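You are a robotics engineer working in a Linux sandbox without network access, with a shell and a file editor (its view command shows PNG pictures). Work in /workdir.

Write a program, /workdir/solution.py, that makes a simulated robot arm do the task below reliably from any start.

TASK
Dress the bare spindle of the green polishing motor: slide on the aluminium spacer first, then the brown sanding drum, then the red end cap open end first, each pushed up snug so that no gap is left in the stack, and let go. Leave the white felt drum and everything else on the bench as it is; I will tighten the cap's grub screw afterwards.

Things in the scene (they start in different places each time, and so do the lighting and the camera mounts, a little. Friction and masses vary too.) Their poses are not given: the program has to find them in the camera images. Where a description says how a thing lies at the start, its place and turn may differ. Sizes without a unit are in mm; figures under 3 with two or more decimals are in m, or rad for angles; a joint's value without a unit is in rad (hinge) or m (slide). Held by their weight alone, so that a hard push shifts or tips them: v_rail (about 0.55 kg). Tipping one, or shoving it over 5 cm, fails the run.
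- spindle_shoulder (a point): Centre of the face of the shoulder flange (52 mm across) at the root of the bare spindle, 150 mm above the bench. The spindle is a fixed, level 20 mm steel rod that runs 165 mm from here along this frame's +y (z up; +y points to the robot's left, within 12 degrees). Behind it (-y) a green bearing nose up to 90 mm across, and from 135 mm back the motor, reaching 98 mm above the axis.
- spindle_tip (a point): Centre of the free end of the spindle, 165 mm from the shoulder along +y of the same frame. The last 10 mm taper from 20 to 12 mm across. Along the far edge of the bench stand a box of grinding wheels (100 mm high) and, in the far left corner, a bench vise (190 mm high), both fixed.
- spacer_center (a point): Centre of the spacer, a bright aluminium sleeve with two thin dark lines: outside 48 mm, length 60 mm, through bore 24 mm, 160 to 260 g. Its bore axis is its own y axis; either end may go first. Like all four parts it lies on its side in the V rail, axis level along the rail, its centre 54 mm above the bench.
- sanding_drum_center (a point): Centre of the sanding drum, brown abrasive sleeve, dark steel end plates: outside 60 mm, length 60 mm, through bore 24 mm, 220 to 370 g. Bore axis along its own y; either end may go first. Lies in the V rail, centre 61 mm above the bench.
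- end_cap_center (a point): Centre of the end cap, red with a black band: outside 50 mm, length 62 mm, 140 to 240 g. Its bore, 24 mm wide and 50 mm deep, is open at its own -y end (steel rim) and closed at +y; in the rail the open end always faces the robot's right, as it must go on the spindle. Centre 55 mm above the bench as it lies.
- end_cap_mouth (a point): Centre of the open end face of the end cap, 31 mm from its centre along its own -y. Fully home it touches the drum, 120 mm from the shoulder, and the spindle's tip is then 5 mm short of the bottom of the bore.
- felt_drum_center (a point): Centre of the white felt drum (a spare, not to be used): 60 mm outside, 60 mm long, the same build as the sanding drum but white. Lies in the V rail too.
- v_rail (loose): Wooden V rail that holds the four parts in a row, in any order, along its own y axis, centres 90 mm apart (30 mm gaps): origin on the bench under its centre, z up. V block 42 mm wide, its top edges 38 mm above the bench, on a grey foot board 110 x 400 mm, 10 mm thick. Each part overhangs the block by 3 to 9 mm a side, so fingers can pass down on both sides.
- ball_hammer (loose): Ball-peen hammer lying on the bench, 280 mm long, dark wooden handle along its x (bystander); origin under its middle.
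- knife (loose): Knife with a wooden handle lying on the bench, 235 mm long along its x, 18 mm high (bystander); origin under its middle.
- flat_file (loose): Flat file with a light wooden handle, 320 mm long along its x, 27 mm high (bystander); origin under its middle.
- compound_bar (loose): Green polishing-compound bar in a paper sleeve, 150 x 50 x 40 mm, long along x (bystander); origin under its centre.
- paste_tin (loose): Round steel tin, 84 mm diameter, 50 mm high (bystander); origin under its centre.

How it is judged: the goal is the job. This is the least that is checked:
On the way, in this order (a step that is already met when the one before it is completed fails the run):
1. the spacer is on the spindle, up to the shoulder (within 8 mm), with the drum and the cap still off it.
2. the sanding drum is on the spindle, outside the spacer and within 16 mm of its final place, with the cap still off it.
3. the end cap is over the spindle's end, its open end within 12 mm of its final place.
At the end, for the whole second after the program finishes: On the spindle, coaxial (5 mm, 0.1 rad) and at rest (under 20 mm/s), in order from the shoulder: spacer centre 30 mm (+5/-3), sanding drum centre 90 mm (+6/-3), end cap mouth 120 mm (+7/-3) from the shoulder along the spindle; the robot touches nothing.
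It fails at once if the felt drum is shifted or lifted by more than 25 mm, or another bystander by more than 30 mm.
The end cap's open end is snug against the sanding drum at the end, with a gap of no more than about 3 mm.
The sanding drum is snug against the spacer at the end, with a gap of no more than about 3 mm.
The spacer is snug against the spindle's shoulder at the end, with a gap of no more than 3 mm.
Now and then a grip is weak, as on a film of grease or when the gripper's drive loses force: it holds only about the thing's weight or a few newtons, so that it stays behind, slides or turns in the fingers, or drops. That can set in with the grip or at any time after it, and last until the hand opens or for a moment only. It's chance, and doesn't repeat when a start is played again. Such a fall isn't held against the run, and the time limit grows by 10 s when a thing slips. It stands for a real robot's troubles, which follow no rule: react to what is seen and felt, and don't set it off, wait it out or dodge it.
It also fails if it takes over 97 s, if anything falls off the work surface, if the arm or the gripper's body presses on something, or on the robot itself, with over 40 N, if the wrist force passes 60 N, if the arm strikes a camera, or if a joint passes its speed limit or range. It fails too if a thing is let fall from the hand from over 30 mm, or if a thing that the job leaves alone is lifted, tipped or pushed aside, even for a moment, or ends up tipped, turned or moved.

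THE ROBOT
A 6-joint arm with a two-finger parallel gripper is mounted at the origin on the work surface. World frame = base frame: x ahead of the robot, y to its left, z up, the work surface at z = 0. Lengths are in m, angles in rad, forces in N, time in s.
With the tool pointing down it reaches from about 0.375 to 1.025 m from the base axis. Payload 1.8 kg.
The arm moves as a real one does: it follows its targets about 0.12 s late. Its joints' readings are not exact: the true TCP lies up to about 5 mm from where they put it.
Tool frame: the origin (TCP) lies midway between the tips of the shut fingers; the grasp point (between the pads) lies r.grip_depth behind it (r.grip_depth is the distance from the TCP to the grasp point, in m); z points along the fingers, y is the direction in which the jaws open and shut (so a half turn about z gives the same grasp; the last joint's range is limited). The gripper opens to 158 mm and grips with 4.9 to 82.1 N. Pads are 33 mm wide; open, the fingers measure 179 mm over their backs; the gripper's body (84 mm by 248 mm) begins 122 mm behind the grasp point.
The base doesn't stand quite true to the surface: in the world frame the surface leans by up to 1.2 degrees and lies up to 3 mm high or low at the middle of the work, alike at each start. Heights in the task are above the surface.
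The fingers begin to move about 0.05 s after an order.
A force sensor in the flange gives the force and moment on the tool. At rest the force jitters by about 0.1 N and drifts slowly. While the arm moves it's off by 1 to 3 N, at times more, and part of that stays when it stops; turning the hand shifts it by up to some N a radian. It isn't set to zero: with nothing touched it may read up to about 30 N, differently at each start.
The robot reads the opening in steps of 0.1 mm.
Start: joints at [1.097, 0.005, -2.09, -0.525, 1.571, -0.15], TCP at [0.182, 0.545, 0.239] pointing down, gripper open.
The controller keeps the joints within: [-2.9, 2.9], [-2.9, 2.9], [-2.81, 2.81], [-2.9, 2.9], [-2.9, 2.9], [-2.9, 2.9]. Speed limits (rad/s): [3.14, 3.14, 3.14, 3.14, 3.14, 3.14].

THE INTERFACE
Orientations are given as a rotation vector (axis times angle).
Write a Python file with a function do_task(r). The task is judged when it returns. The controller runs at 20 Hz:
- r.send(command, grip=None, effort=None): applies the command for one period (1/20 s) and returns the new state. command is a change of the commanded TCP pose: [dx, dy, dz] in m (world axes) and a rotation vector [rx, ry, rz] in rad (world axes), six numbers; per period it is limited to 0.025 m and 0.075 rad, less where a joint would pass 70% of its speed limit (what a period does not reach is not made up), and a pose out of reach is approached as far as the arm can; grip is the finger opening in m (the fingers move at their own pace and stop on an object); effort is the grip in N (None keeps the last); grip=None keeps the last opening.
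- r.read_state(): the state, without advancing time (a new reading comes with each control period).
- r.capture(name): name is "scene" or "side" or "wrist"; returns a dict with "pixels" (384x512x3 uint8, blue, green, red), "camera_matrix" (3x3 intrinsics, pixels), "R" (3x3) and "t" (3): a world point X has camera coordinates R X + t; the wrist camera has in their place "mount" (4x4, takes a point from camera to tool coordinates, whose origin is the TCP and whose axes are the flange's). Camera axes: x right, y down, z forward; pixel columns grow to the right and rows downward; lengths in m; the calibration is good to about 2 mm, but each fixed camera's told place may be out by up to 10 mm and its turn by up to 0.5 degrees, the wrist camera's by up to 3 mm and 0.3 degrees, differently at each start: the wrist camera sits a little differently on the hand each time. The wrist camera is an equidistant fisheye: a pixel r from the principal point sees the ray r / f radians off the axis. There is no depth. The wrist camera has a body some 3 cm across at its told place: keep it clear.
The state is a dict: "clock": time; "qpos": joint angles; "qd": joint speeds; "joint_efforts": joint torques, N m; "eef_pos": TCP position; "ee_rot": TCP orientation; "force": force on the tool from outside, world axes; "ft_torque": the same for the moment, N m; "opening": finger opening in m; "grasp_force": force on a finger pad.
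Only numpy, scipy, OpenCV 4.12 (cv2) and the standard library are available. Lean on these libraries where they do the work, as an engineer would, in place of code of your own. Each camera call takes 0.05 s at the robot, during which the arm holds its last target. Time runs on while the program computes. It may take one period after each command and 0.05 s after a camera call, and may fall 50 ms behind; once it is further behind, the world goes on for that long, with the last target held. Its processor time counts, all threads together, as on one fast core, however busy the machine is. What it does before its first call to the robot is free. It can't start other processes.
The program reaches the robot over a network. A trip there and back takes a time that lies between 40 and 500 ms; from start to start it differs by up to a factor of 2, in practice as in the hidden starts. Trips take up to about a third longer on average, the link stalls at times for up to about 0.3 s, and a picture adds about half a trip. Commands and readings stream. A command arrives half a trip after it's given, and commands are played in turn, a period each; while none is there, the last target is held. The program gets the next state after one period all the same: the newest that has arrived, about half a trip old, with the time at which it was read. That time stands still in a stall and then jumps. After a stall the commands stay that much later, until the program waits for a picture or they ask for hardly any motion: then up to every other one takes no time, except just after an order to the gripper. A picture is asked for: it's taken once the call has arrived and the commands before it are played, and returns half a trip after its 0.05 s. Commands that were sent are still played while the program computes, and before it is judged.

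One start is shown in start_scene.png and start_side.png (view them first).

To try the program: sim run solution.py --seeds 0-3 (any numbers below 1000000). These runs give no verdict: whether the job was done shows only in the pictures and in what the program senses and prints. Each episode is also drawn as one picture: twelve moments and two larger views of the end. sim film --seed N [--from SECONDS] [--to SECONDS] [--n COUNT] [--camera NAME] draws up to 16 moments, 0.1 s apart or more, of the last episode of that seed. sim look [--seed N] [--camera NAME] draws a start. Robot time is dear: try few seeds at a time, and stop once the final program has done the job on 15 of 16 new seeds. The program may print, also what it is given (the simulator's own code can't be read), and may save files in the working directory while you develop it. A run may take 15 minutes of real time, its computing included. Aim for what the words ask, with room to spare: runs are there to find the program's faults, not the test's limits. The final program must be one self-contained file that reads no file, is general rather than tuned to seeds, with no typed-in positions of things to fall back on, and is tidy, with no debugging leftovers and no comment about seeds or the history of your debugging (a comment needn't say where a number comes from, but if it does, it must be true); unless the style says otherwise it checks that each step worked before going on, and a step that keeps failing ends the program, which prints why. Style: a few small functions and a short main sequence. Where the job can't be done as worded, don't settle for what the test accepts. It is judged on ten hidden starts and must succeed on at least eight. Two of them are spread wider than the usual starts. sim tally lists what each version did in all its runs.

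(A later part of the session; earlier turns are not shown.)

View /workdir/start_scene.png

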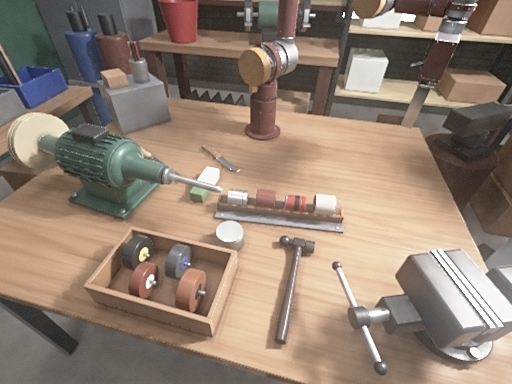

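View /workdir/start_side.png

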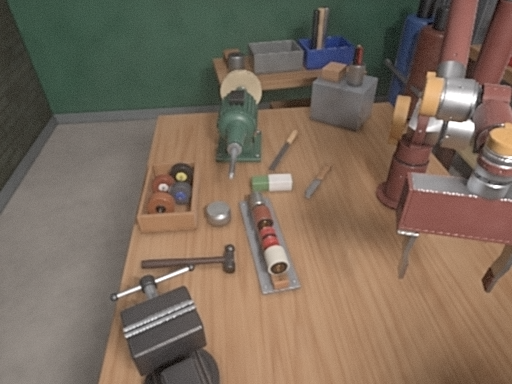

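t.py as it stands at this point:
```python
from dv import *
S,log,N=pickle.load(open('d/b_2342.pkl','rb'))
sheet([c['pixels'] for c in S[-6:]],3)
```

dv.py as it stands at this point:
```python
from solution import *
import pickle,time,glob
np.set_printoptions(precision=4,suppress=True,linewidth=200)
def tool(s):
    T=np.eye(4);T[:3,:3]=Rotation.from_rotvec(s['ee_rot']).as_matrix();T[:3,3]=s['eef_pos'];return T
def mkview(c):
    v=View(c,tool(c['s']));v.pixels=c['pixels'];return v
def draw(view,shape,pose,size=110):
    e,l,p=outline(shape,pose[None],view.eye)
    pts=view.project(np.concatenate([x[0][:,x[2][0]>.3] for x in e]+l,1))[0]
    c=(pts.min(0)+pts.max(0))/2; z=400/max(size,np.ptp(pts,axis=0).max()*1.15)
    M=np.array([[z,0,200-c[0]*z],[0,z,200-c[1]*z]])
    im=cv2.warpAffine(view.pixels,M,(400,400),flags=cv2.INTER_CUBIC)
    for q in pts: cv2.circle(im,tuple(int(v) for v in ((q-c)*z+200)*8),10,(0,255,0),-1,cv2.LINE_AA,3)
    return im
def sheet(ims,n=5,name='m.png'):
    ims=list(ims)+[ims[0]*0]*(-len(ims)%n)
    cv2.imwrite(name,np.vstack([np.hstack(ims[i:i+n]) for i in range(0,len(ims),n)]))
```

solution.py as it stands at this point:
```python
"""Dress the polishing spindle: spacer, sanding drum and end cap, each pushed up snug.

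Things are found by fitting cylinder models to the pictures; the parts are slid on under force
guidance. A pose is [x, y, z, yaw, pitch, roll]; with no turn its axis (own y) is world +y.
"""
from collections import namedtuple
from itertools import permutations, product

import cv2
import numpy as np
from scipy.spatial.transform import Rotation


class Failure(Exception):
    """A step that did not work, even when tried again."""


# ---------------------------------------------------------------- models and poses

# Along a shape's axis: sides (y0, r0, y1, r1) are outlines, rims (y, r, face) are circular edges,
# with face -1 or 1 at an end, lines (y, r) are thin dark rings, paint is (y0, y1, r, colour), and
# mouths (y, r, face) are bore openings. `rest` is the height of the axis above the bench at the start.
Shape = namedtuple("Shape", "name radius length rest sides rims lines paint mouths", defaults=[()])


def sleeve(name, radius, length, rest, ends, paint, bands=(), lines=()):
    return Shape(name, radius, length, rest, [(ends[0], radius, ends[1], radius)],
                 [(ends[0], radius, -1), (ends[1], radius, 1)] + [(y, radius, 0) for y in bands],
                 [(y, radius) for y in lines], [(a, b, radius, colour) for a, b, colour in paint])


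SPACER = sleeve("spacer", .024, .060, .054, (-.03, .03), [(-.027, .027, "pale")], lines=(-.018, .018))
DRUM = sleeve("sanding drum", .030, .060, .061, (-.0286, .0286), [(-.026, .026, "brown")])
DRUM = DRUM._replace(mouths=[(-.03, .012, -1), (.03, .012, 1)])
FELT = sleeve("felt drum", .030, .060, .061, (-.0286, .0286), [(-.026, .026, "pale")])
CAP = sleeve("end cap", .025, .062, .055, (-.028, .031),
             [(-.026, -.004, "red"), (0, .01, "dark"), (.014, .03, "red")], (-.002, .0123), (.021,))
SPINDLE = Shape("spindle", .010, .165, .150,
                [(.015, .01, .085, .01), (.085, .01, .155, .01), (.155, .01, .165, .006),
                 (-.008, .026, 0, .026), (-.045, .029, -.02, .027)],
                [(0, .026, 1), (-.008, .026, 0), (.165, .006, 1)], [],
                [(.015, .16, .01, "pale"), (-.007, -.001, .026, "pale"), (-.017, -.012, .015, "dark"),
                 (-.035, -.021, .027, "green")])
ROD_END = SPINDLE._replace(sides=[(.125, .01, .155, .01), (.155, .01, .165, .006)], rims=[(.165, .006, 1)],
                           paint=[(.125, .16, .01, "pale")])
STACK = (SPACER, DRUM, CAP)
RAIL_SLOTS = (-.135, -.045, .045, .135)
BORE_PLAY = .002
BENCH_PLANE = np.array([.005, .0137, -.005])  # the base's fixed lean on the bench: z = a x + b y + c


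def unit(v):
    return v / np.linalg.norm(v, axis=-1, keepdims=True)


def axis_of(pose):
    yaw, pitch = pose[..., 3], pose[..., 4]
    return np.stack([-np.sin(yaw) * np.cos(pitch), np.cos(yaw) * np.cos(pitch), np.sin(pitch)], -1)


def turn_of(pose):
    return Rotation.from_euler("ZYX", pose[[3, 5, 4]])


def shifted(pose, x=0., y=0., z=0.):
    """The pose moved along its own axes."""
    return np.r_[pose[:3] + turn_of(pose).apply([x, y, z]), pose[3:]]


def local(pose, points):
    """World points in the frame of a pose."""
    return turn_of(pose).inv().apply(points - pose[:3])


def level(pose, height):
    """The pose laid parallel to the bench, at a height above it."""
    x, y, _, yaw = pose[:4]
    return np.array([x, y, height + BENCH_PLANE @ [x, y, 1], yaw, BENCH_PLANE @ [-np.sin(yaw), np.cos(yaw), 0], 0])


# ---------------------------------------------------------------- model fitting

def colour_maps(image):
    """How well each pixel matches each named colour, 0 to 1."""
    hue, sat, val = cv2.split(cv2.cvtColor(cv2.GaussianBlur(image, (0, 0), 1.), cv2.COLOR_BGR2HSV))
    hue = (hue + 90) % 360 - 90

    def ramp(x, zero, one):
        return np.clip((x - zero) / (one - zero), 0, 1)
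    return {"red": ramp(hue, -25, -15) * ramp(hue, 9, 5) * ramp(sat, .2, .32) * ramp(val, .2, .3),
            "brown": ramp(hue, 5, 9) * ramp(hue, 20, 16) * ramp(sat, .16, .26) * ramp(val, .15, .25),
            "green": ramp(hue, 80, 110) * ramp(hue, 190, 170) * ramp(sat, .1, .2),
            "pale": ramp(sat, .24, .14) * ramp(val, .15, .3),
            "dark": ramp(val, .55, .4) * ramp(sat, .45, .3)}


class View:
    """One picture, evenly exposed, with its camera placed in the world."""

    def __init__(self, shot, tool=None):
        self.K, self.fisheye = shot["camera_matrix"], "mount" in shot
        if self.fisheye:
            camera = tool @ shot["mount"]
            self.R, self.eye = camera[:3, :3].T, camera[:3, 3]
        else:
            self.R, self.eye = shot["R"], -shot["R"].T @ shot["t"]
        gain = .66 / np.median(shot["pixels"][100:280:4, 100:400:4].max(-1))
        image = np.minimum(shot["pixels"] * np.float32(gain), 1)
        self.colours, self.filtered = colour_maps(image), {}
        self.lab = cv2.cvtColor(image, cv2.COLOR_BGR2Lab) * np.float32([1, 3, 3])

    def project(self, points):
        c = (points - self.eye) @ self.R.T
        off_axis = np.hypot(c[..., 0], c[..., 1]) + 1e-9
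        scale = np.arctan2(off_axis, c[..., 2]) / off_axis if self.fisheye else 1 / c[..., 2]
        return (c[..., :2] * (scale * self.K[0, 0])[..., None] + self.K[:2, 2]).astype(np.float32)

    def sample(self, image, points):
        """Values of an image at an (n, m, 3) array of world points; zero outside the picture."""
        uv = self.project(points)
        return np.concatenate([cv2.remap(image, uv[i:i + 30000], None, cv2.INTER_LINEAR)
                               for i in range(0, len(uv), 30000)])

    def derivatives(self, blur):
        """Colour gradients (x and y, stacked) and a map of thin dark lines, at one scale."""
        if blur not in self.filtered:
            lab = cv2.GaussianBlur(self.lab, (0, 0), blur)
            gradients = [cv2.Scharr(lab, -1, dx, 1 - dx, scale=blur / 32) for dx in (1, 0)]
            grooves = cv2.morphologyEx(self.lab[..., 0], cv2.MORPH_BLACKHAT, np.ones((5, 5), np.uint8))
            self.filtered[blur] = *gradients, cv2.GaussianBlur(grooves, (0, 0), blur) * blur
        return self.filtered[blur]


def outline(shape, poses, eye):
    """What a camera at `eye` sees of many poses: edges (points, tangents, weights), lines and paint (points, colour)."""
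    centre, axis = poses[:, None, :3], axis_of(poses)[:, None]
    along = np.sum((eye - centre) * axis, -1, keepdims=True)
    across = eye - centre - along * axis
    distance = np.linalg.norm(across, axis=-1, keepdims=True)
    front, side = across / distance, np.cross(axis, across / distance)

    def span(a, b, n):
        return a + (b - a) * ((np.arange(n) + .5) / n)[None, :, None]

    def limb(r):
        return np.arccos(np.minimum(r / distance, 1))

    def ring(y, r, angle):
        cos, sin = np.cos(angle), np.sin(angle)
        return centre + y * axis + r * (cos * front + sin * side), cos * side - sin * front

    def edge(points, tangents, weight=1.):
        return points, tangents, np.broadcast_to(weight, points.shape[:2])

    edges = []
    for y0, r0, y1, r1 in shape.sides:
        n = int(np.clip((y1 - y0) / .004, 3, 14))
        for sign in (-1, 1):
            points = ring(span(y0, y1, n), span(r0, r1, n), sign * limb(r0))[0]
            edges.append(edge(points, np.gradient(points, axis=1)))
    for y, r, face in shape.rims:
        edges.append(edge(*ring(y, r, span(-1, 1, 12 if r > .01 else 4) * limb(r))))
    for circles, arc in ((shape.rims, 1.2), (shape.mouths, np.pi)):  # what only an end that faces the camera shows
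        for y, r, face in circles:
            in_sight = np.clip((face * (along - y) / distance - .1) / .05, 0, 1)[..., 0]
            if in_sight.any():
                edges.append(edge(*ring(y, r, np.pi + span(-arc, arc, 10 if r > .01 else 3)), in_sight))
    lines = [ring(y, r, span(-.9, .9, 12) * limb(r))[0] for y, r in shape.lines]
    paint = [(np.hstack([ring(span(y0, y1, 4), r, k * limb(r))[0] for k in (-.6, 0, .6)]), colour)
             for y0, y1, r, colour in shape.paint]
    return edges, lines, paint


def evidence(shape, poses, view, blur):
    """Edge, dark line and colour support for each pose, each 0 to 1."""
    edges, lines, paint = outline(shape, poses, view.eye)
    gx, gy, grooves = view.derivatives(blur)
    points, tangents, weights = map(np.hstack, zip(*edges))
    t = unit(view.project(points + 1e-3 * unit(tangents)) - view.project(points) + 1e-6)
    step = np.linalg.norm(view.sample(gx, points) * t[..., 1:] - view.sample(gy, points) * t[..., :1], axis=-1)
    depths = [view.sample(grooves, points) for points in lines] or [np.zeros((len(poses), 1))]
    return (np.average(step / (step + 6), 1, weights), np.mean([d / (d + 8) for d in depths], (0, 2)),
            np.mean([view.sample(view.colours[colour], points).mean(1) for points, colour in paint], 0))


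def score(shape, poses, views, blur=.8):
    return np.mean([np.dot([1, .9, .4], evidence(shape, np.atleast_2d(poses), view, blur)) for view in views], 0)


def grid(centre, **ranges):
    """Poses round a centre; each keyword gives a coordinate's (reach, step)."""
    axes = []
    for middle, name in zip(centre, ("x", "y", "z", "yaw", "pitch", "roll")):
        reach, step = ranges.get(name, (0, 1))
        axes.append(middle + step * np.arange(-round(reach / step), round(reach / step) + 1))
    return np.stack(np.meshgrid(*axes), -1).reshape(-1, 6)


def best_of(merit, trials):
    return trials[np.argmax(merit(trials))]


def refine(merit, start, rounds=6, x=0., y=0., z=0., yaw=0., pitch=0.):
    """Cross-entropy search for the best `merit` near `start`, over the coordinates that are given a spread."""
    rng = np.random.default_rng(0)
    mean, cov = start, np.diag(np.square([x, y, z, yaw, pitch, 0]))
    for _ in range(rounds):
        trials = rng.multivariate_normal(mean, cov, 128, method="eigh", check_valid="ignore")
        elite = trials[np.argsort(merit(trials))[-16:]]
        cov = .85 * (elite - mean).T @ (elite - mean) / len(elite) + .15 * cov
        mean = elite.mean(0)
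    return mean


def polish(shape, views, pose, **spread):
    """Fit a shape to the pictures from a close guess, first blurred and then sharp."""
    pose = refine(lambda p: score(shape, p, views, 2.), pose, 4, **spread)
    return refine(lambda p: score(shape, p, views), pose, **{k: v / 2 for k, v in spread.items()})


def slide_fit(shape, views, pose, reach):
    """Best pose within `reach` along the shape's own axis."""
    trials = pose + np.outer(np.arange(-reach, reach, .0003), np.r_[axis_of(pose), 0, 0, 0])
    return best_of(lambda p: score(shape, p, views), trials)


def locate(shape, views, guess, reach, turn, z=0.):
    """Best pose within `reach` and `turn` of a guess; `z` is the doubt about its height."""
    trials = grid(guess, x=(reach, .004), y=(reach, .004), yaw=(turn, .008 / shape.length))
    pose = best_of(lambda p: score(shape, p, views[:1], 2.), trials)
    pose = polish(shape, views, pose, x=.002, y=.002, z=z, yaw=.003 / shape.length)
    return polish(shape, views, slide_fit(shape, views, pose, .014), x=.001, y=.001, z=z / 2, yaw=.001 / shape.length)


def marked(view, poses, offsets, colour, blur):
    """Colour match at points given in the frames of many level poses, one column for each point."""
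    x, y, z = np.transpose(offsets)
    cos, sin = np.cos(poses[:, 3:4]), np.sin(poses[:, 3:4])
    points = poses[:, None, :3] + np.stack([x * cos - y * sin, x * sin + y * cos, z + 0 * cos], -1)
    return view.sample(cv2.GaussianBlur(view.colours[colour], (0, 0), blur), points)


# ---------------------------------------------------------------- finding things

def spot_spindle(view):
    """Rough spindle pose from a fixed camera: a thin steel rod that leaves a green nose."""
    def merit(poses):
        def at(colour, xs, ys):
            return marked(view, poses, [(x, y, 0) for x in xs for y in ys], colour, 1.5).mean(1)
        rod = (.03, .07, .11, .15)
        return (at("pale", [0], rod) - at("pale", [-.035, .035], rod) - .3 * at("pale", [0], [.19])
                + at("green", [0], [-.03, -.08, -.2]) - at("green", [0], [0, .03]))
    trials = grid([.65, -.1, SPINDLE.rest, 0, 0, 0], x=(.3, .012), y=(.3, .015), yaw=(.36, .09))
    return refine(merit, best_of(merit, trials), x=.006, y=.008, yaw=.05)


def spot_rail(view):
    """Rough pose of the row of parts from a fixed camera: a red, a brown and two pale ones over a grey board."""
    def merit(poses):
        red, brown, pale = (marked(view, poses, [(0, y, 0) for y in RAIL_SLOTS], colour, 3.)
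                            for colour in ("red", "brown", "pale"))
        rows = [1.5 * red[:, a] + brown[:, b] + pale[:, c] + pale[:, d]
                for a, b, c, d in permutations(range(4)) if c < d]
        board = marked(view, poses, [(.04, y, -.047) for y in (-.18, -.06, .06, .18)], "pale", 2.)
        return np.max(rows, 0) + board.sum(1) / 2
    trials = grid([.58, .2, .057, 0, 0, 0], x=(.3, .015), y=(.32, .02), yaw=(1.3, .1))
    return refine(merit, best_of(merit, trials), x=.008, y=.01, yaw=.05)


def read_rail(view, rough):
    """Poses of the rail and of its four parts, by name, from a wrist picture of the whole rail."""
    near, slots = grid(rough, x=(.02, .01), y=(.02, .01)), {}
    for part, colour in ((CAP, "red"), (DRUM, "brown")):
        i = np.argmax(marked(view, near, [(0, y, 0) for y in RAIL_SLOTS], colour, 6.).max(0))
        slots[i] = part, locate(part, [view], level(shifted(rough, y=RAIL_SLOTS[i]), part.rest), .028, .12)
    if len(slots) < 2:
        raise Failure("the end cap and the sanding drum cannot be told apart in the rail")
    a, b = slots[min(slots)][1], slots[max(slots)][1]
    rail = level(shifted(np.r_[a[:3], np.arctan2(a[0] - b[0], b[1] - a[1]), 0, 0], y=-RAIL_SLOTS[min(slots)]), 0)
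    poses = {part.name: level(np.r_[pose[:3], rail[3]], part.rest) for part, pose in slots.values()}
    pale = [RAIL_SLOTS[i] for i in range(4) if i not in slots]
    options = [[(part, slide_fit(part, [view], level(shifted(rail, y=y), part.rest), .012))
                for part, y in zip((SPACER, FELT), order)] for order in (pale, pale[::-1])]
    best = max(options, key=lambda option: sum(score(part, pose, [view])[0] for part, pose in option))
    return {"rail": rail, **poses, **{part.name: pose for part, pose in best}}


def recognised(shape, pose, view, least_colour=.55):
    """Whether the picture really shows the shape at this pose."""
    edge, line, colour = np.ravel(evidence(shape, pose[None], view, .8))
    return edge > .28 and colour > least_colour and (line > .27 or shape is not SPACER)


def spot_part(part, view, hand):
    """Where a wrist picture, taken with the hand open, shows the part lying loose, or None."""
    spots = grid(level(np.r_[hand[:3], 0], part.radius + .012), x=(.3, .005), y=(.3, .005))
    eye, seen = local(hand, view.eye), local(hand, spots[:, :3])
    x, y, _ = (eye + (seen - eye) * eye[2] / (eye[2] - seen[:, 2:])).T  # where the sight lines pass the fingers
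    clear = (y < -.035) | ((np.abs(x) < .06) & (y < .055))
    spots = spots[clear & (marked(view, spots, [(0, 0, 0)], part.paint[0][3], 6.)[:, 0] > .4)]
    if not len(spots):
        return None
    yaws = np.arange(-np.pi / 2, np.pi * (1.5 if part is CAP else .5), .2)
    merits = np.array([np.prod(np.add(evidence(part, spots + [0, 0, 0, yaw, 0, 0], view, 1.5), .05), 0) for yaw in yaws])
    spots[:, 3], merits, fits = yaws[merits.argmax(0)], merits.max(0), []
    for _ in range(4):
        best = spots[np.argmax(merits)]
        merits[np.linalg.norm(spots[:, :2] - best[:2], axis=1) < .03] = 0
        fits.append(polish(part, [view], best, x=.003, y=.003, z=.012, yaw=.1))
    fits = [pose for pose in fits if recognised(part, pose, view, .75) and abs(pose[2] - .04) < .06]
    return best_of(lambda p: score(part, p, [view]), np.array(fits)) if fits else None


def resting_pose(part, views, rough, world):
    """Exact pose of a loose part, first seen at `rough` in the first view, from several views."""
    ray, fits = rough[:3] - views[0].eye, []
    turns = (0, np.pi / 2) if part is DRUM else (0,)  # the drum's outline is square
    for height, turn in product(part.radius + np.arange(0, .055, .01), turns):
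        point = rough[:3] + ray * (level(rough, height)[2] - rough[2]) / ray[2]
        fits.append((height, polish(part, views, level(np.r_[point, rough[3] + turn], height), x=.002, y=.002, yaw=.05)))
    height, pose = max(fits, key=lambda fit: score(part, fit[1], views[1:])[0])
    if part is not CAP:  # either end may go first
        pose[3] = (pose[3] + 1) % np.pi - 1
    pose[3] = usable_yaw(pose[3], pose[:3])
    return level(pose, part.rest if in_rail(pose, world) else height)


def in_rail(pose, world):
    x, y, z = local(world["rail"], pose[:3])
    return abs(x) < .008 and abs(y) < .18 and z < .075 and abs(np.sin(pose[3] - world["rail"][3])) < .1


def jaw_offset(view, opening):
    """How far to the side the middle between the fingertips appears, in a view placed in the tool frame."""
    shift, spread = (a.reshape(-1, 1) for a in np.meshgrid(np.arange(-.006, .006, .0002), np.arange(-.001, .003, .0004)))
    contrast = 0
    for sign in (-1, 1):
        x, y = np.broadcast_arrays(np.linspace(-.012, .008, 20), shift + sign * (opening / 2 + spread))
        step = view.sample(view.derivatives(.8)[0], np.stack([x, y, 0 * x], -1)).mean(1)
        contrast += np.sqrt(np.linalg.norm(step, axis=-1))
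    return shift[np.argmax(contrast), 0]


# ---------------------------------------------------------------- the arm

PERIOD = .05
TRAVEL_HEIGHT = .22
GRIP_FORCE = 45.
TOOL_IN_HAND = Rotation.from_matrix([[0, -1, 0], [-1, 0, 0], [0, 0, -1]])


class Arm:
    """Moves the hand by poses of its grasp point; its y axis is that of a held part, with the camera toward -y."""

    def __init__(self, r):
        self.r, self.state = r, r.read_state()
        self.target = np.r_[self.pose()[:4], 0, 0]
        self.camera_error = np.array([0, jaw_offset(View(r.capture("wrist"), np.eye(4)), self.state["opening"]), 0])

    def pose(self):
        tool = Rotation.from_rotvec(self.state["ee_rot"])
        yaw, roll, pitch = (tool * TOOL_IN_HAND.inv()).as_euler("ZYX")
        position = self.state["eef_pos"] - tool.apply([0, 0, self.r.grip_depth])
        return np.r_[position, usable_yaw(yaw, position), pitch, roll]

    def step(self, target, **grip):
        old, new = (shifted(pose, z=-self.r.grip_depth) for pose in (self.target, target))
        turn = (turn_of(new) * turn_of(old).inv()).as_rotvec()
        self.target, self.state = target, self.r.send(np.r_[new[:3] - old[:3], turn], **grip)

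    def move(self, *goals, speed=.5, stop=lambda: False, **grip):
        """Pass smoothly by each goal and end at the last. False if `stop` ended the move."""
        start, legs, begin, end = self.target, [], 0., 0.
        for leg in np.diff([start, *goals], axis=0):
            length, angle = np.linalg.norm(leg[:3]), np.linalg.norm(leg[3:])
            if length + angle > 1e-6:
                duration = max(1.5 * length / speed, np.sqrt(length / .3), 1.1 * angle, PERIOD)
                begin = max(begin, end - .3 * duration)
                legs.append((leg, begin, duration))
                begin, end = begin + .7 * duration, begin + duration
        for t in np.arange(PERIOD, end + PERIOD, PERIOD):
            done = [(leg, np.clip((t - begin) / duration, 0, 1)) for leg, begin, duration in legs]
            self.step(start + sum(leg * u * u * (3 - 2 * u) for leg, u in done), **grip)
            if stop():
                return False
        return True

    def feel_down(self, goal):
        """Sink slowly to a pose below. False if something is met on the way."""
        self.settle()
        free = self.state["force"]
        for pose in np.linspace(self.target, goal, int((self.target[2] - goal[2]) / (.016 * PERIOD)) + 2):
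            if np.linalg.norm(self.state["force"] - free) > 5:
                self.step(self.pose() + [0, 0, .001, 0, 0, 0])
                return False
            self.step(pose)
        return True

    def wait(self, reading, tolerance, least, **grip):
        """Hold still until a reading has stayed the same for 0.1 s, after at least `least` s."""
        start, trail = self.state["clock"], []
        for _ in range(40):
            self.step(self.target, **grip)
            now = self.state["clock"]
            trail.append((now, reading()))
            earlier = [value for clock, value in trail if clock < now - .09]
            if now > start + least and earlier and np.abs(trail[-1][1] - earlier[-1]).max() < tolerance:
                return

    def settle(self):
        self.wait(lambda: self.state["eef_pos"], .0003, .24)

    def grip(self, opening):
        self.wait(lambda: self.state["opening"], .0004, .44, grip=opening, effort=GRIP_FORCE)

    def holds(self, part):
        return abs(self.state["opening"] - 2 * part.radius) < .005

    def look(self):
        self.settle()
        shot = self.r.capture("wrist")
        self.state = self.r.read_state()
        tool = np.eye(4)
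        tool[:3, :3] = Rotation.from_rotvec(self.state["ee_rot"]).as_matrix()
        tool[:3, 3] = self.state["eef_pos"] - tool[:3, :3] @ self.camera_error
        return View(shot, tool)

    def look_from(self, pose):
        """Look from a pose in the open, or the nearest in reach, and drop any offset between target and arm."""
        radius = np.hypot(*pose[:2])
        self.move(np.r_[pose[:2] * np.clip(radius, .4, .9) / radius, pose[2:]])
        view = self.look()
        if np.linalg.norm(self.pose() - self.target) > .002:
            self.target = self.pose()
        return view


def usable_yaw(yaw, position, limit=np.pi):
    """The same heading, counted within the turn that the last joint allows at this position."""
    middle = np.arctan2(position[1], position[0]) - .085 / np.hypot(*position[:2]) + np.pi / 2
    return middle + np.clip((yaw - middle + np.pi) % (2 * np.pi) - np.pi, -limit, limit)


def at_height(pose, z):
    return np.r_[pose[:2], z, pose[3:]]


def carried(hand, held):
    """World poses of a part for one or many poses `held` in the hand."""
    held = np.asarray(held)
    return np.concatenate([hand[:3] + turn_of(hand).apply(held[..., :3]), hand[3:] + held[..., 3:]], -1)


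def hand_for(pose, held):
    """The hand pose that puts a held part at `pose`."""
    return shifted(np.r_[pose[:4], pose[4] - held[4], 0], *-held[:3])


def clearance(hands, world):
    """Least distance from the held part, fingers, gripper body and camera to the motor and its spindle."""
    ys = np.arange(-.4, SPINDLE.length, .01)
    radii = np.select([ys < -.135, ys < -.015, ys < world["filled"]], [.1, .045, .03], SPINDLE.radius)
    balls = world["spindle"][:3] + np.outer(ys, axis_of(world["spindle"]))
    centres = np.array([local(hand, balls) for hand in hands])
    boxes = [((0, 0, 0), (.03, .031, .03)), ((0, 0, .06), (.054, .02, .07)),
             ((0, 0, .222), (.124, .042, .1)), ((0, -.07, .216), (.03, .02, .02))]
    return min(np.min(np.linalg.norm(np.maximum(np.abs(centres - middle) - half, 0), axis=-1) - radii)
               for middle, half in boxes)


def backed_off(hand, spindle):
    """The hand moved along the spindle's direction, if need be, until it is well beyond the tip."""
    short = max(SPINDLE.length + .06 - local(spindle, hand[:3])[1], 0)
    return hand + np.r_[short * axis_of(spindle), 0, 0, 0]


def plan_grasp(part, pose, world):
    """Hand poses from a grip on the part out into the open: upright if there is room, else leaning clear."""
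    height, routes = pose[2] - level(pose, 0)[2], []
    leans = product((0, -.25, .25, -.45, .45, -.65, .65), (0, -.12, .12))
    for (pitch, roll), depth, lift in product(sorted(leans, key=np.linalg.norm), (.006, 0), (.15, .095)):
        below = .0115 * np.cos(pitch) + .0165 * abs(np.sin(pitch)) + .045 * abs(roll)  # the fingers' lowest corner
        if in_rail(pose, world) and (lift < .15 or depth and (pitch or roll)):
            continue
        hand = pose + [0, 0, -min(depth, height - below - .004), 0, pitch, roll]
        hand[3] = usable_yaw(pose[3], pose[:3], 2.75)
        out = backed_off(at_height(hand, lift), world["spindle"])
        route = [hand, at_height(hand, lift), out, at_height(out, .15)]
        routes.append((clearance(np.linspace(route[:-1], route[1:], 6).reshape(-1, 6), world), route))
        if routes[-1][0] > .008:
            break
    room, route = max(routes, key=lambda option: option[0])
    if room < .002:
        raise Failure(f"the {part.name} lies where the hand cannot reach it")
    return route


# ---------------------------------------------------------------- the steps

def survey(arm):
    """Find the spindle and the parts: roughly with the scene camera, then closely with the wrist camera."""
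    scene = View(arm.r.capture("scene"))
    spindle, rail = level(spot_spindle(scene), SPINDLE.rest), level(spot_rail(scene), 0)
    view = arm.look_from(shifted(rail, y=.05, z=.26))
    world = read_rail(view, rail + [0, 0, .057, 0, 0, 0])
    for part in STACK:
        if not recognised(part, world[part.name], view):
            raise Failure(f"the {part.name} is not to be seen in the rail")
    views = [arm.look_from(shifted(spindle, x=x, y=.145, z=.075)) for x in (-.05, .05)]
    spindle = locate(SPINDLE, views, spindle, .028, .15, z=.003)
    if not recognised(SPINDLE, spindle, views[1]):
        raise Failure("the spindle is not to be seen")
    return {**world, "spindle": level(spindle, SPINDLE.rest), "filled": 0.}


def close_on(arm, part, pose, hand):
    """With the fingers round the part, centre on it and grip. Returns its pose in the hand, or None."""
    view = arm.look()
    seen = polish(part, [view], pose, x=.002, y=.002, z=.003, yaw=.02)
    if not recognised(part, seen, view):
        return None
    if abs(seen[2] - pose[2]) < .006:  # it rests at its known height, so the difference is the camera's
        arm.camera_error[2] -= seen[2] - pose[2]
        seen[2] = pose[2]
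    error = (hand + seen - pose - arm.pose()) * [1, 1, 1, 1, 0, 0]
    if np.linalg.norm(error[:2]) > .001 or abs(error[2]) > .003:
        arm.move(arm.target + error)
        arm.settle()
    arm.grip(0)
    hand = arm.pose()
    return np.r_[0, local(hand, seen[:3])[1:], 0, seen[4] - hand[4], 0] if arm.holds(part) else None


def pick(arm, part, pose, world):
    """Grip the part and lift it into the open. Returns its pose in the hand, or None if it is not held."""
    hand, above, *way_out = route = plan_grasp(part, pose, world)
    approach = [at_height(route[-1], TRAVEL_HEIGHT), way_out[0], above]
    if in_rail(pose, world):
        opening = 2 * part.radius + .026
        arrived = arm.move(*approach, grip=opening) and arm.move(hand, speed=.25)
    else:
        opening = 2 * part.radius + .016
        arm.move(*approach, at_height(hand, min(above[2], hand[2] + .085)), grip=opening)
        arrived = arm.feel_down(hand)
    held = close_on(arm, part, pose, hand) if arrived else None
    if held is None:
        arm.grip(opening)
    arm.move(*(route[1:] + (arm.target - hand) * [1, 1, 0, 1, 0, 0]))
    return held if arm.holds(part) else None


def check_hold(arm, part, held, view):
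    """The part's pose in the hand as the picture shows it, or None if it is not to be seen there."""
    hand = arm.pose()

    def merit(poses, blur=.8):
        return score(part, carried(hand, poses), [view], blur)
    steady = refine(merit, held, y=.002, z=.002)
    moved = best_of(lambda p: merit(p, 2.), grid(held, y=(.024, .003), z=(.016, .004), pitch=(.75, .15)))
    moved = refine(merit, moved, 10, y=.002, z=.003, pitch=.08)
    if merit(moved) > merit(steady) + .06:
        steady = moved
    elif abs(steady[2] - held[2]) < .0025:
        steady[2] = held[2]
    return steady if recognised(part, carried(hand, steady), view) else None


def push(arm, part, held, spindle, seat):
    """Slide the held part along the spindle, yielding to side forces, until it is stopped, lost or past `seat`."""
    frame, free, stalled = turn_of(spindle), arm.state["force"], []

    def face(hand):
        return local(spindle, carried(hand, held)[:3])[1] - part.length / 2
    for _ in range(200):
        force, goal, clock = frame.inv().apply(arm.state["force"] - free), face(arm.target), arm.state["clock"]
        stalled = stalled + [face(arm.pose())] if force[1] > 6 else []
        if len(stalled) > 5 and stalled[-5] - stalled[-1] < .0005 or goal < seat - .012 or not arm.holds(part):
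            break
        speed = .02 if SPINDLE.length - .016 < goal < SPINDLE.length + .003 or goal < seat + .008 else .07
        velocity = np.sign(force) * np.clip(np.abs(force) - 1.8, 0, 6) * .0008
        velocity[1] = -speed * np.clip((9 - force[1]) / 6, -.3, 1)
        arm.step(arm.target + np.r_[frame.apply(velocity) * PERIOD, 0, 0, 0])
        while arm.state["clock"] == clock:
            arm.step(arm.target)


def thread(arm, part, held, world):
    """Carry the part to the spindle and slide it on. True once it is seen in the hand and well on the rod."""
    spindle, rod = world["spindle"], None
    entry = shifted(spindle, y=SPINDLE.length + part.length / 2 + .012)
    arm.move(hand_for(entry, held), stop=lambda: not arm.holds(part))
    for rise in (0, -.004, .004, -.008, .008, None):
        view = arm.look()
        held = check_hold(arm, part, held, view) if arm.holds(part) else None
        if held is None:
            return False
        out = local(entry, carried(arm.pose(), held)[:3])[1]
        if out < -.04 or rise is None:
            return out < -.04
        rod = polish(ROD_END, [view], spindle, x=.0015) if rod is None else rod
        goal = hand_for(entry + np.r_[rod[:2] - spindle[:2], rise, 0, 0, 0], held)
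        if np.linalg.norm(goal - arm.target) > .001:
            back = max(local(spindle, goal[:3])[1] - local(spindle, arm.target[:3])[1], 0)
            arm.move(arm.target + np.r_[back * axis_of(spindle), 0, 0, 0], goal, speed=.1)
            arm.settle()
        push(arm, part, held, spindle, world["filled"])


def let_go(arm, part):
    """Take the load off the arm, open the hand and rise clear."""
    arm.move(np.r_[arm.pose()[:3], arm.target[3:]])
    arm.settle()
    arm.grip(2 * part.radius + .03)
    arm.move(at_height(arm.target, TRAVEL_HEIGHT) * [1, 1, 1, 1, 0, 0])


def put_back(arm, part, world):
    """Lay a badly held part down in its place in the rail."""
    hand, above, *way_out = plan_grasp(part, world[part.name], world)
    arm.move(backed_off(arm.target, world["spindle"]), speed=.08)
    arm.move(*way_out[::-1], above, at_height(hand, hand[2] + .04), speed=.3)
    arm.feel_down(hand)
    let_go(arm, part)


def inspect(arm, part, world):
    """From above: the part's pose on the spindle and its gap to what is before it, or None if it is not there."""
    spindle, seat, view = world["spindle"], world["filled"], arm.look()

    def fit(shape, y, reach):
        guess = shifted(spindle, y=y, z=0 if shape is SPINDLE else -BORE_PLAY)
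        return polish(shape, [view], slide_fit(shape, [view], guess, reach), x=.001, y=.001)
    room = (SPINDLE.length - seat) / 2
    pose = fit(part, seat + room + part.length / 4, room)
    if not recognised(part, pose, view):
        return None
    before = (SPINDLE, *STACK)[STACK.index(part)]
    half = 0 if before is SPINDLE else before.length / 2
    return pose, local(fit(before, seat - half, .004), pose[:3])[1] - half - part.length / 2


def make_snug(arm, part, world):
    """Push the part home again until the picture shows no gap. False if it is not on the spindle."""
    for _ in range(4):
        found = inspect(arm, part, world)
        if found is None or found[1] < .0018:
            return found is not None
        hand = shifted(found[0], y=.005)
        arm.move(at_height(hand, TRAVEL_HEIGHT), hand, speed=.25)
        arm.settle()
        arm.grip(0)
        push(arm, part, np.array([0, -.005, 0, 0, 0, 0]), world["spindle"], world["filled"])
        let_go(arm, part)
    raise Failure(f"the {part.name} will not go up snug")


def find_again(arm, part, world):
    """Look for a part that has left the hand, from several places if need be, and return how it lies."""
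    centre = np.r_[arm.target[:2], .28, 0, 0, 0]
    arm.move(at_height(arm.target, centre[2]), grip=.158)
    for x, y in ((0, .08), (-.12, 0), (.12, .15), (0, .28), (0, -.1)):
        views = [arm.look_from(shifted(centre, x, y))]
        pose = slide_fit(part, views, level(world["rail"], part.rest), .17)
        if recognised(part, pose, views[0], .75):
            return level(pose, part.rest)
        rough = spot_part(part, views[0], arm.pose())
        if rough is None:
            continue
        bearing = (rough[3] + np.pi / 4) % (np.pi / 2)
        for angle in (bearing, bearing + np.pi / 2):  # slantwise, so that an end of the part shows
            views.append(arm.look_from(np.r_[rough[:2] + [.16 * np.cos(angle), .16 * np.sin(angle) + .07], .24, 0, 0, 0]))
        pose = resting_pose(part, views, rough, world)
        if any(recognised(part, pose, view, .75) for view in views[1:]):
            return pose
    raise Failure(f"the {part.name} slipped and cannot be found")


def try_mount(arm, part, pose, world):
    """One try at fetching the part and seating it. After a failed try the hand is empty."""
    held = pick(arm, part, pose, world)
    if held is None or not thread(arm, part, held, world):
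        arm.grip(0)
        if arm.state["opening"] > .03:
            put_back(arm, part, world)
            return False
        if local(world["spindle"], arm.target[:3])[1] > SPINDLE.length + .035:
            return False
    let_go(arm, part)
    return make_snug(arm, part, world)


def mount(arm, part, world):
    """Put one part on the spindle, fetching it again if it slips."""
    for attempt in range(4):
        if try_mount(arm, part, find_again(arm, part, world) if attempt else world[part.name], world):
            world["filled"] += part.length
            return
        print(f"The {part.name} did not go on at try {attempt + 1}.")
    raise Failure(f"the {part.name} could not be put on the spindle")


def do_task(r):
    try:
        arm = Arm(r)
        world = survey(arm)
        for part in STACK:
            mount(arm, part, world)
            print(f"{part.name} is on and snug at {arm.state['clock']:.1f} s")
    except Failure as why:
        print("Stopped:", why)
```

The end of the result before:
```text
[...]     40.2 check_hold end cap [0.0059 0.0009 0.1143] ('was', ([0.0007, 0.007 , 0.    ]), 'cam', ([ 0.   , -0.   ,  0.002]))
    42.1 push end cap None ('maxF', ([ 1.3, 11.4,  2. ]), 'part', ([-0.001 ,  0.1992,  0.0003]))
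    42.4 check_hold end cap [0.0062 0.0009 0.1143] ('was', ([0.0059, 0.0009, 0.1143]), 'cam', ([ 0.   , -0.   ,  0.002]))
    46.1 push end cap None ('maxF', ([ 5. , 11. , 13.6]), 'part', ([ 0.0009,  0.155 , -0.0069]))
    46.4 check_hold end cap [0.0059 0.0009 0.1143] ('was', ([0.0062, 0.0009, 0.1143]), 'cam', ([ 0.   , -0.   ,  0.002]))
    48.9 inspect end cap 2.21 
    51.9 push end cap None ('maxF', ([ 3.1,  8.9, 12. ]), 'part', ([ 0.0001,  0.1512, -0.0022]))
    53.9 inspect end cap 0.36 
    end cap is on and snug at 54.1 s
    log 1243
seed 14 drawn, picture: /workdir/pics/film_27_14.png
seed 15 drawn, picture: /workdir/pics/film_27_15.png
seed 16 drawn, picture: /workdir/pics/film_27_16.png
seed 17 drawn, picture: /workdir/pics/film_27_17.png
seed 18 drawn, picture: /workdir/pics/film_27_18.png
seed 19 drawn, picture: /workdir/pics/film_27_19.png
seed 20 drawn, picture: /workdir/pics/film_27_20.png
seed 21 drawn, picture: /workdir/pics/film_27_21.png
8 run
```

```bash
cd /workdir; python3 - <<'E'
s=open('solution.py').read()
def rep(a,b,c=1):
    global s
    assert s.count(a)>=1,a
    s=s.replace(a,b)
def between(a,b,new):
    global s
    i=s.index(a);j=s.index(b,i);s=s[:i]+new+s[j:]
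between("    def edge(points","    lines = [ring",'''    edges, faces = [], []
    for y0, r0, y1, r1 in shape.sides:
        n = int(np.clip((y1 - y0) / .004, 3, 14))
        for sign in (-1, 1):
            points = ring(span(y0, y1, n), span(r0, r1, n), sign * limb(r0))[0]
            edges.append((points, np.gradient(points, axis=1)))
    edges += [ring(y, r, span(-1, 1, 12 if r > .01 else 4) * limb(r)) for y, r, _ in shape.rims]
    for circles, arc in ((shape.rims, 1.2), (shape.mouths, np.pi)):
        for y, r, face in circles:
            in_sight = np.clip((face * (along - y) / distance - .05) / .08, 0, 1)[..., 0]
            if in_sight.any():
                faces.append((*ring(y, r, np.pi + span(-arc, arc, 10 if r > .01 else 3)), in_sight))
''')
rep("    return edges, lines, paint","    return edges, faces, lines, paint")
rep('''"""What a camera at `eye` sees of many poses: edges (points, tangents, weights), lines and paint (points, colour)."""''','''"""What a camera at `eye` sees of many poses: outer edges, edges of an end in sight, dark lines and paint."""''')
between("    edges, lines, paint = outline","def score(",'''    edges, faces, lines, paint = outline(shape, poses, view.eye)
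    gx, gy, grooves = view.derivatives(blur)

    def contrast(points, tangents):
        t = unit(view.project(points + 1e-3 * unit(tangents)) - view.project(points) + 1e-6)
        step = np.linalg.norm(view.sample(gx, points) * t[..., 1:] - view.sample(gy, points) * t[..., :1], axis=-1)
        return step / (step + 6)
    outer = contrast(*map(np.hstack, zip(*edges)))
    extra = sum(np.sum(in_sight * (contrast(points, tangents) - .25), 1) for points, tangents, in_sight in faces)
    depths = [view.sample(grooves, points) for points in lines] or [np.zeros((len(poses), 1))]
    return (outer.mean(1) + extra / outer.shape[1], np.mean([d / (d + 8) for d in depths], (0, 2)),
            np.mean([view.sample(view.colours[colour], points).mean(1) for points, colour in paint], 0))


''')
open('solution.py','w').write(s)
t=open('dv.py').read().replace("e,l,p=outline","e,f,l,p=outline").replace("[x[0][:,x[2][0]>.3] for x in e]+l","[x[0] for x in e]+[x[0] for x in f if x[2].max()>.3]+l")
open('dv.py','w').write(t)
E
cat > t.py <<'E'
from dv import *
from multiprocessing import Pool
PS={p.name:p for p in STACK}
def hp(s):
    t=Rotation.from_rotvec(s['ee_rot']);y,r,p=(t*TOOL_IN_HAND.inv()).as_euler('ZYX');return np.r_[s['eef_pos']-t.apply([0,0,.0115]),y,p,r]
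def job(f):
    S,log,N=pickle.load(open(f,'rb'));out=[]
    w=[n[4] for n in N if n[0]=='survey'][0]
    jaw=jaw_offset(View(S[0],np.eye(4)),S[0]['s']['opening'])
    def view(i,dz):
        T=tool(S[i]['s']);T[:3,3]-=T[:3,:3]@[0,jaw,dz];return View(S[i],T)
    for k,n in enumerate(N):
        if n[0]!='close_on' or n[4] is None: continue
        P=PS[n[1][0]];i=n[3];pose=w[P.name]
        seen=polish(P,[view(i,0)],pose,x=.002,y=.002,z=.003,yaw=.02);dz=-(seen[2]-pose[2]);seen[2]=pose[2]
        hand=hp([l[3] for l in log if l[3]['clock']<=n[2]][-1]);held=np.r_[0,local(hand,seen[:3])[1:],0,seen[4]-hand[4],0]
        for j in (i+1,i+2):
            v=view(j,dz);h=hp(S[j]['s']);merit=lambda p,b=.8:score(P,carried(h,p),[v],b)
            a=refine(merit,held,y=.002);b=refine(merit,held,y=.002,z=.002)
            m=best_of(lambda p: merit(p, 2.), grid(held, y=(.024, .003), z=(.016, .004), pitch=(.75, .15)))
            m=refine(merit,m,10,y=.002,z=.003,pitch=.08)
            out.append((P.name,j-i,f[2:-4],np.r_[dz*1000,(a-held)[1]*1000,merit(a),(b-held)[1:3]*1000,merit(b)-merit(a),(m-held)[1:3]*1000,(m-held)[4],merit(m)-merit(a),np.ravel(evidence(P,carried(h,a)[None],v,.8))]))
    return out
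if __name__=='__main__':
    R=sum(Pool(4).map(job,sorted(glob.glob('d/c_*')+['d/b_1513.pkl']+glob.glob('d/a_*'))),[])
    for r in sorted(R,key=lambda r:r[:3]):
        if r[1]==1 or r[2][0]!='a': print('%-13s%d %-7s'%r[:3],' '.join('%6.2f'%x for x in r[3]))
E
OMP_NUM_THREADS=1 python3 t.py
```

```text
end cap      1 b_1513    1.43  -0.72   1.44  -0.67  -0.08  -0.00   3.92  -7.18   0.09   0.02   0.57   0.57   0.91
end cap      1 c_1243    1.86   0.74   1.50   0.58   0.24   0.00   5.01  -6.23   0.10   0.05   0.61   0.56   0.95
end cap      1 c_2089    3.11   0.23   1.47  -2.17   4.63   0.00   4.09  -5.80   0.09   0.03   0.61   0.55   0.91
end cap      1 c_2926    0.76   0.24   1.48  -0.17   0.86   0.00   4.44  -6.52   0.09   0.02   0.59   0.58   0.93
end cap      1 c_3339    2.17  -0.03   1.28  -0.38   0.64   0.00   3.81  -5.82   0.08   0.05   0.48   0.53   0.83
end cap      1 c_507     1.58   0.12   1.33  -0.31   0.82  -0.00   3.63  -5.15   0.09   0.04   0.51   0.51   0.92
end cap      1 c_6718   -1.57   0.15   1.49   0.80  -1.39   0.00   5.47  -8.48   0.09   0.04   0.63   0.54   0.93
end cap      1 c_947     1.37   0.24   1.43  -1.58   3.47   0.02   4.05  -5.63   0.10   0.05   0.58   0.53   0.92
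end cap      1 c_981     1.80   1.19   1.34   1.39  -0.40   0.00   5.19  -5.85   0.09   0.05   0.51   0.54   0.84
end cap      2 b_1513    1.43  -0.29   1.42   1.56  -3.79   0.02   4.13  -7.46   0.08   0.08   0.54   0.57   0.91
end cap      2 c_1243    1.86   1.89   1.49   1.32   1.17   0.00   5.62  -4.86   0.10   0.06   0.63   0.55   0.93
end cap      2 c_2089    3.11   0.46   1.45   1.56  -2.25   0.01   4.63  -6.36   0.08   0.07   0.59   0.58   0.86
end cap      2 c_2926    0.76   0.53   1.48   0.70  -0.36   0.00   3.49  -4.44   0.08   0.05   0.59   0.59   0.90
end cap      2 c_3339    2.17   0.27   1.32   0.98  -1.51   0.00   4.11  -6.18   0.08   0.06   0.52   0.53   0.81
end cap      2 c_507     1.58   0.39   1.36   1.35  -1.97   0.00   4.24  -5.84   0.08   0.07   0.54   0.55   0.83
end cap      2 c_6718   -1.57  -1.04   1.41   2.23  -6.70   0.05   5.33 -11.13   0.08   0.11   0.56   0.55   0.90
end cap      2 c_947     1.37   0.33   1.45   0.25   0.18  -0.00   3.48  -4.41   0.08   0.07   0.59   0.55   0.93
end cap      2 c_981     1.80   1.49   1.33   1.86  -0.79   0.00   5.76  -6.58   0.09   0.05   0.52   0.52   0.85
sanding drum 1 b_1513    0.12  -2.27   0.66  -2.83 -11.48   0.10   2.00 -20.91   0.01   0.26   0.30   0.00   0.92
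sanding drum 1 c_1243    0.20  -0.18   0.94  -0.20   0.08  -0.00  -0.12  -0.01   0.00   0.00   0.54   0.00   0.99
sanding drum 1 c_2089   -0.05  -0.20   0.98   0.18  -1.34   0.00   0.20  -1.38  -0.00   0.00   0.58   0.00   1.00
sanding drum 1 c_2926   -1.69  -1.20   0.94  -0.11  -3.68   0.03  -0.31  -2.91   0.02   0.04   0.54   0.00   1.00
sanding drum 1 c_3339    1.63   0.52   0.81   0.26   0.71   0.00   0.17   0.75  -0.01   0.00   0.41   0.00   1.00
sanding drum 1 c_507    -0.19   0.11   0.83   0.05   0.28   0.00  -0.00   0.46   0.00   0.00   0.43   0.00   1.00
sanding drum 1 c_6718   -0.31  -0.43   1.01  -0.28  -0.54   0.00  -0.28  -0.60  -0.01   0.00   0.61   0.00   1.00
sanding drum 1 c_947     0.98  -0.06   0.92  -0.64   2.60   0.01  -0.66   2.56  -0.01   0.01   0.52   0.00   1.00
sanding drum 1 c_981    -0.24  -0.15   0.85   0.17  -1.47   0.01   0.24  -1.68  -0.01   0.01   0.45   0.00   1.00
sanding drum 2 b_1513    0.12  -1.72   0.64   2.75 -21.41   0.25   3.16 -22.46   0.03   0.26   0.27   0.00   0.92
sanding drum 2 c_1243    0.20   0.11   0.94   0.21  -0.33   0.00   0.14  -0.06   0.01   0.00   0.54   0.00   1.00
sanding drum 2 c_2089   -0.05   0.33   0.91   0.79  -1.31   0.00   0.59  -1.19  -0.01   0.00   0.51   0.00   1.00
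sanding drum 2 c_2926   -1.69  -1.24   0.89   0.27  -3.96   0.03   2.89  -6.66   0.09   0.05   0.49   0.00   1.00
sanding drum 2 c_3339    1.63   1.49   0.86   1.70  -0.52   0.00   2.59  -1.26   0.05   0.02   0.46   0.00   1.00
sanding drum 2 c_507    -0.19   0.68   0.80   1.13  -1.25   0.00   5.87  -7.01   0.12   0.04   0.40   0.00   1.00
sanding drum 2 c_6718   -0.31   0.29   0.93   0.88  -1.75   0.00   1.57  -2.70   0.02   0.01   0.53   0.00   1.00
sanding drum 2 c_947     0.98   0.81   0.89   0.66   0.47   0.00   6.78  -8.57   0.13   0.01   0.49   0.00   1.00
sanding drum 2 c_981    -0.24   0.09   0.78   0.90  -2.14   0.01   3.60  -4.69   0.07   0.01   0.38   0.00   1.00
spacer       1 b_1513   -1.05  -3.64   1.03   0.43 -11.00   0.25   0.65 -10.97   0.01   0.26   0.27   0.45   0.89
spacer       1 c_1243   -0.39  -0.02   1.24   0.21  -0.66   0.00   1.50  -2.13   0.04   0.03   0.46   0.54   0.73
spacer       1 c_2089    0.22   0.18   1.43   0.26  -0.14   0.00   0.50  -0.27   0.02   0.01   0.46   0.63   1.00
spacer       1 c_2926   -2.00   0.21   1.27   0.76  -1.49   0.01   1.16  -1.78   0.02   0.02   0.47   0.53   0.80
spacer       1 c_3339    0.06   0.04   1.21   0.30  -0.71   0.00   0.55  -0.90   0.01   0.00   0.37   0.49   1.00
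spacer       1 c_507    -1.10   0.10   1.19  -0.19   0.67   0.00   0.21   0.42   0.02   0.01   0.36   0.49   0.99
spacer       1 c_6718   -1.51  -0.21   1.31   0.92  -2.87   0.03   1.00  -2.84   0.01   0.03   0.40   0.62   0.89
spacer       1 c_947    -1.65   0.09   1.33  -0.15   0.64   0.00   0.16   0.59   0.02   0.01   0.41   0.57   1.00
spacer       1 c_981    -0.82   0.39   1.19   0.37   0.07   0.00   0.64   0.35   0.02   0.01   0.33   0.52   1.00
spacer       2 b_1513   -1.05  -3.81   0.89  -0.07 -12.86   0.36   0.36 -14.35  -0.01   0.37   0.26   0.31   0.87
spacer       2 c_1243   -0.39   0.03   1.35  -0.29   0.90   0.00  -0.14   0.85   0.01   0.00   0.50   0.58   0.82
spacer       2 c_2089    0.22   0.35   1.49   0.18   0.57   0.00  -0.29   1.16  -0.02   0.01   0.51   0.64   1.00
spacer       2 c_2926   -2.00   0.23   1.32   0.83  -1.08   0.00   0.48  -0.66  -0.01   0.01   0.49   0.55   0.82
spacer       2 c_3339    0.06   0.23   1.23   0.00   0.53  -0.00   0.04   0.41  -0.00   0.00   0.39   0.49   1.00
spacer       2 c_507    -1.10   0.16   1.22  -0.60   1.99   0.01  -0.49   1.86   0.00   0.01   0.37   0.50   1.00
spacer       2 c_6718   -1.51   0.16   1.36   0.61  -1.44   0.01   0.33  -1.21  -0.01   0.01   0.44   0.63   0.90
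spacer       2 c_947    -1.65   0.25   1.37  -0.21   1.20   0.01  -0.23   1.21  -0.00   0.01   0.44   0.60   1.00
spacer       2 c_981    -0.82  -2.52   0.84  -3.55   3.01   0.02  10.51  -2.30   0.05   0.36   0.28   0.17   1.00
```

```bash
cd /workdir; cp t.py thold.py; cat > t.py <<'E'
from dv import *
for f in sorted(glob.glob('d/c_*')):
    S,log,N=pickle.load(open(f,'rb'))
    w=[n[4] for n in N if n[0]=='survey'][0];sp=w['spindle'];R=turn_of(sp).inv()
    for k,n in enumerate(N):
        if n[0]!='push': continue
        i=max(j for j,l in enumerate(log) if l[3]['clock']<=n[2]);o=log[i][3]['opening']
        j=next((j for j in range(i,len(log)) if log[j][3]['opening']>o+.0005))
        y=lambda j:local(sp,log[j][3]['eef_pos'])[1]*1000
        ins=[m[4] for m in N[k:] if m[0]=='inspect'][0]
        ff=log[j+10][3]['force']
        print(f,n[1][0][:6],'dy',np.array([y(m)-y(i) for m in (j-6,j-3,j-1,j+2,j+8)]).round(1),'F',R.apply(log[i][3]['force']-ff).round(1),R.apply(log[j-1][3]['force']-ff).round(1),'gap',round(ins[1]*1000,1),'centre',local(sp,ins[0][:3])[1].round(4))
E
python3 t.py
```

```text
d/c_1243.pkl spacer dy [-0.  -0.1 -0.1 -4.2 -2.4] F [-1.7 11.4 -1.8] [ 0.6  7.9 -3.4] gap 0.2 centre 0.0301
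d/c_1243.pkl sandin dy [-0.1 -0.1 -0.1 -4.2 -2.2] F [-0.9 10.  -1.8] [ 0.8  6.7 -2.1] gap 0.9 centre 0.0908
d/c_1243.pkl end ca dy [-44.5 -44.5 -44.7 -50.1 -47.1] F [ 0.5 11.  -2.4] [-1.8 11.1 -3.9] gap 2.2 centre 0.1528
d/c_1243.pkl end ca dy [ 0.   0.  -0.1 -5.5 -2.5] F [-2.3 11.1 -2.9] [-1.8 11.1 -3.9] gap 2.2 centre 0.1528
d/c_1243.pkl end ca dy [-0.1 -0.1 -0.1 -2.7 -0.9] F [-2.2  9.4 10.8] [1.6 3.6 6. ] gap 0.4 centre 0.151
d/c_2089.pkl spacer dy [-0.  -0.  -0.1 -3.8 -2.4] F [-1.  10.8 -0.7] [ 2.2  8.1 -3.4] gap 0.2 centre 0.0306
d/c_2089.pkl sandin dy [-0.1 -0.1 -0.2 -3.8 -2.3] F [-1.5 11.9 -0.4] [ 1.7  9.5 -2.5] gap 0.7 centre 0.091
d/c_2089.pkl end ca dy [-0.  -0.  -0.1 -3.2 -1.6] F [-3.5 11.   5. ] [1.7 8.2 0.6] gap 0.6 centre 0.1519
d/c_2926.pkl spacer dy [-0.  -0.1 -0.1 -5.8 -2.3] F [-1.7 11.2 -0.8] [ 0.5  6.4 -4.2] gap -0.4 centre 0.03
d/c_2926.pkl sandin dy [-0.  -0.1 -0.1 -6.1 -2.8] F [ 2.4 11.2 -3.8] [ 2.4  5.7 -4.5] gap 2.1 centre 0.0917
d/c_2926.pkl sandin dy [-0.  -0.1 -0.1 -4.8 -2.3] F [-4.8 11.5  9.2] [0.5 4.8 1. ] gap 0.4 centre 0.0899
d/c_2926.pkl end ca dy [-0.1 -0.1 -0.1 -6.4 -2.7] F [-0.1 12.4 -1.3] [ 1.2  8.1 -4.4] gap 1.3 centre 0.1517
d/c_3339.pkl spacer dy [-0.  -0.  -0.1 -4.  -2.4] F [-1.8 11.4 -0.2] [ 1.4  8.1 -3.4] gap -0.1 centre 0.0301
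d/c_3339.pkl sandin dy [-0.1 -0.1 -0.1 -4.4 -2.5] F [-2.3 10.9 -1.7] [-0.3  8.7 -2.9] gap 1.7 centre 0.0914
d/c_3339.pkl end ca dy [-0.1 -0.1 -0.1 -4.1 -2.4] F [-1.7 11.9  1. ] [ 0.9  7.8 -1.2] gap 0.8 centre 0.1514
d/c_507.pkl spacer dy [-0.  -0.  -0.  -4.8 -2.5] F [-1.2 10.9 -1. ] [-0.1  7.5 -2.8] gap 0.6 centre 0.0304
d/c_507.pkl sandin dy [-0.  -0.1 -0.1 -4.6 -2.5] F [-1.8 11.3 -1.3] [ 0.1  7.3 -2.9] gap 1.5 centre 0.0912
d/c_507.pkl end ca dy [-0.  -0.  -0.  -4.4 -2.6] F [-0.8 11.  -0.5] [ 1.2  7.3 -2.2] gap 1.2 centre 0.152
d/c_6718.pkl spacer dy [-0.1 -0.1 -0.2 -4.6 -2.8] F [-3.6 14.   3.7] [-0.3  9.7 -1.9] gap -0.1 centre 0.0309
d/c_6718.pkl sandin dy [-0.1 -0.1 -0.1 -4.8 -2.8] F [-2.1 11.9 -1.5] [ 0.4  8.7 -5. ] gap 1.2 centre 0.0918
d/c_6718.pkl end ca dy [-0.1 -0.1 -0.2 -4.4 -2.5] F [-1.8 12.1  1. ] [ 0.2 10.9 -0.7] gap 0.5 centre 0.1515
d/c_947.pkl spacer dy [-0.1 -0.1 -0.1 -4.9 -2.4] F [-0.3 12.  -0.3] [ 1.4  6.7 -3. ] gap -0.1 centre 0.0298
d/c_947.pkl sandin dy [-0.1 -0.1 -0.1 -4.9 -2.4] F [-1.5 11.8 -1.3] [-0.3  6.7 -4.3] gap 1.1 centre 0.0908
d/c_947.pkl end ca dy [-0.  -0.1 -0.1 -4.5 -2.4] F [-2.  11.4  2.1] [-0.1  6.7 -1.3] gap 1.1 centre 0.1515
d/c_981.pkl spacer dy [-0.3 -0.3 -0.3 -4.9 -3. ] F [-0.1  5.7 -1.4] [-1.2  6.9 -1. ] gap -0.7 centre 0.031
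d/c_981.pkl sandin dy [-0.1 -0.1 -0.1 -4.3 -2.1] F [-0.8 10.8 -0.9] [ 0.9  6.2 -3.1] gap 1.3 centre 0.0916
d/c_981.pkl end ca dy [-0.1 -0.1 -0.1 -4.5 -2.3] F [-1.6 10.7 -0.6] [ 0.8  5.9 -3.2] gap 1.0 centre 0.1524
```

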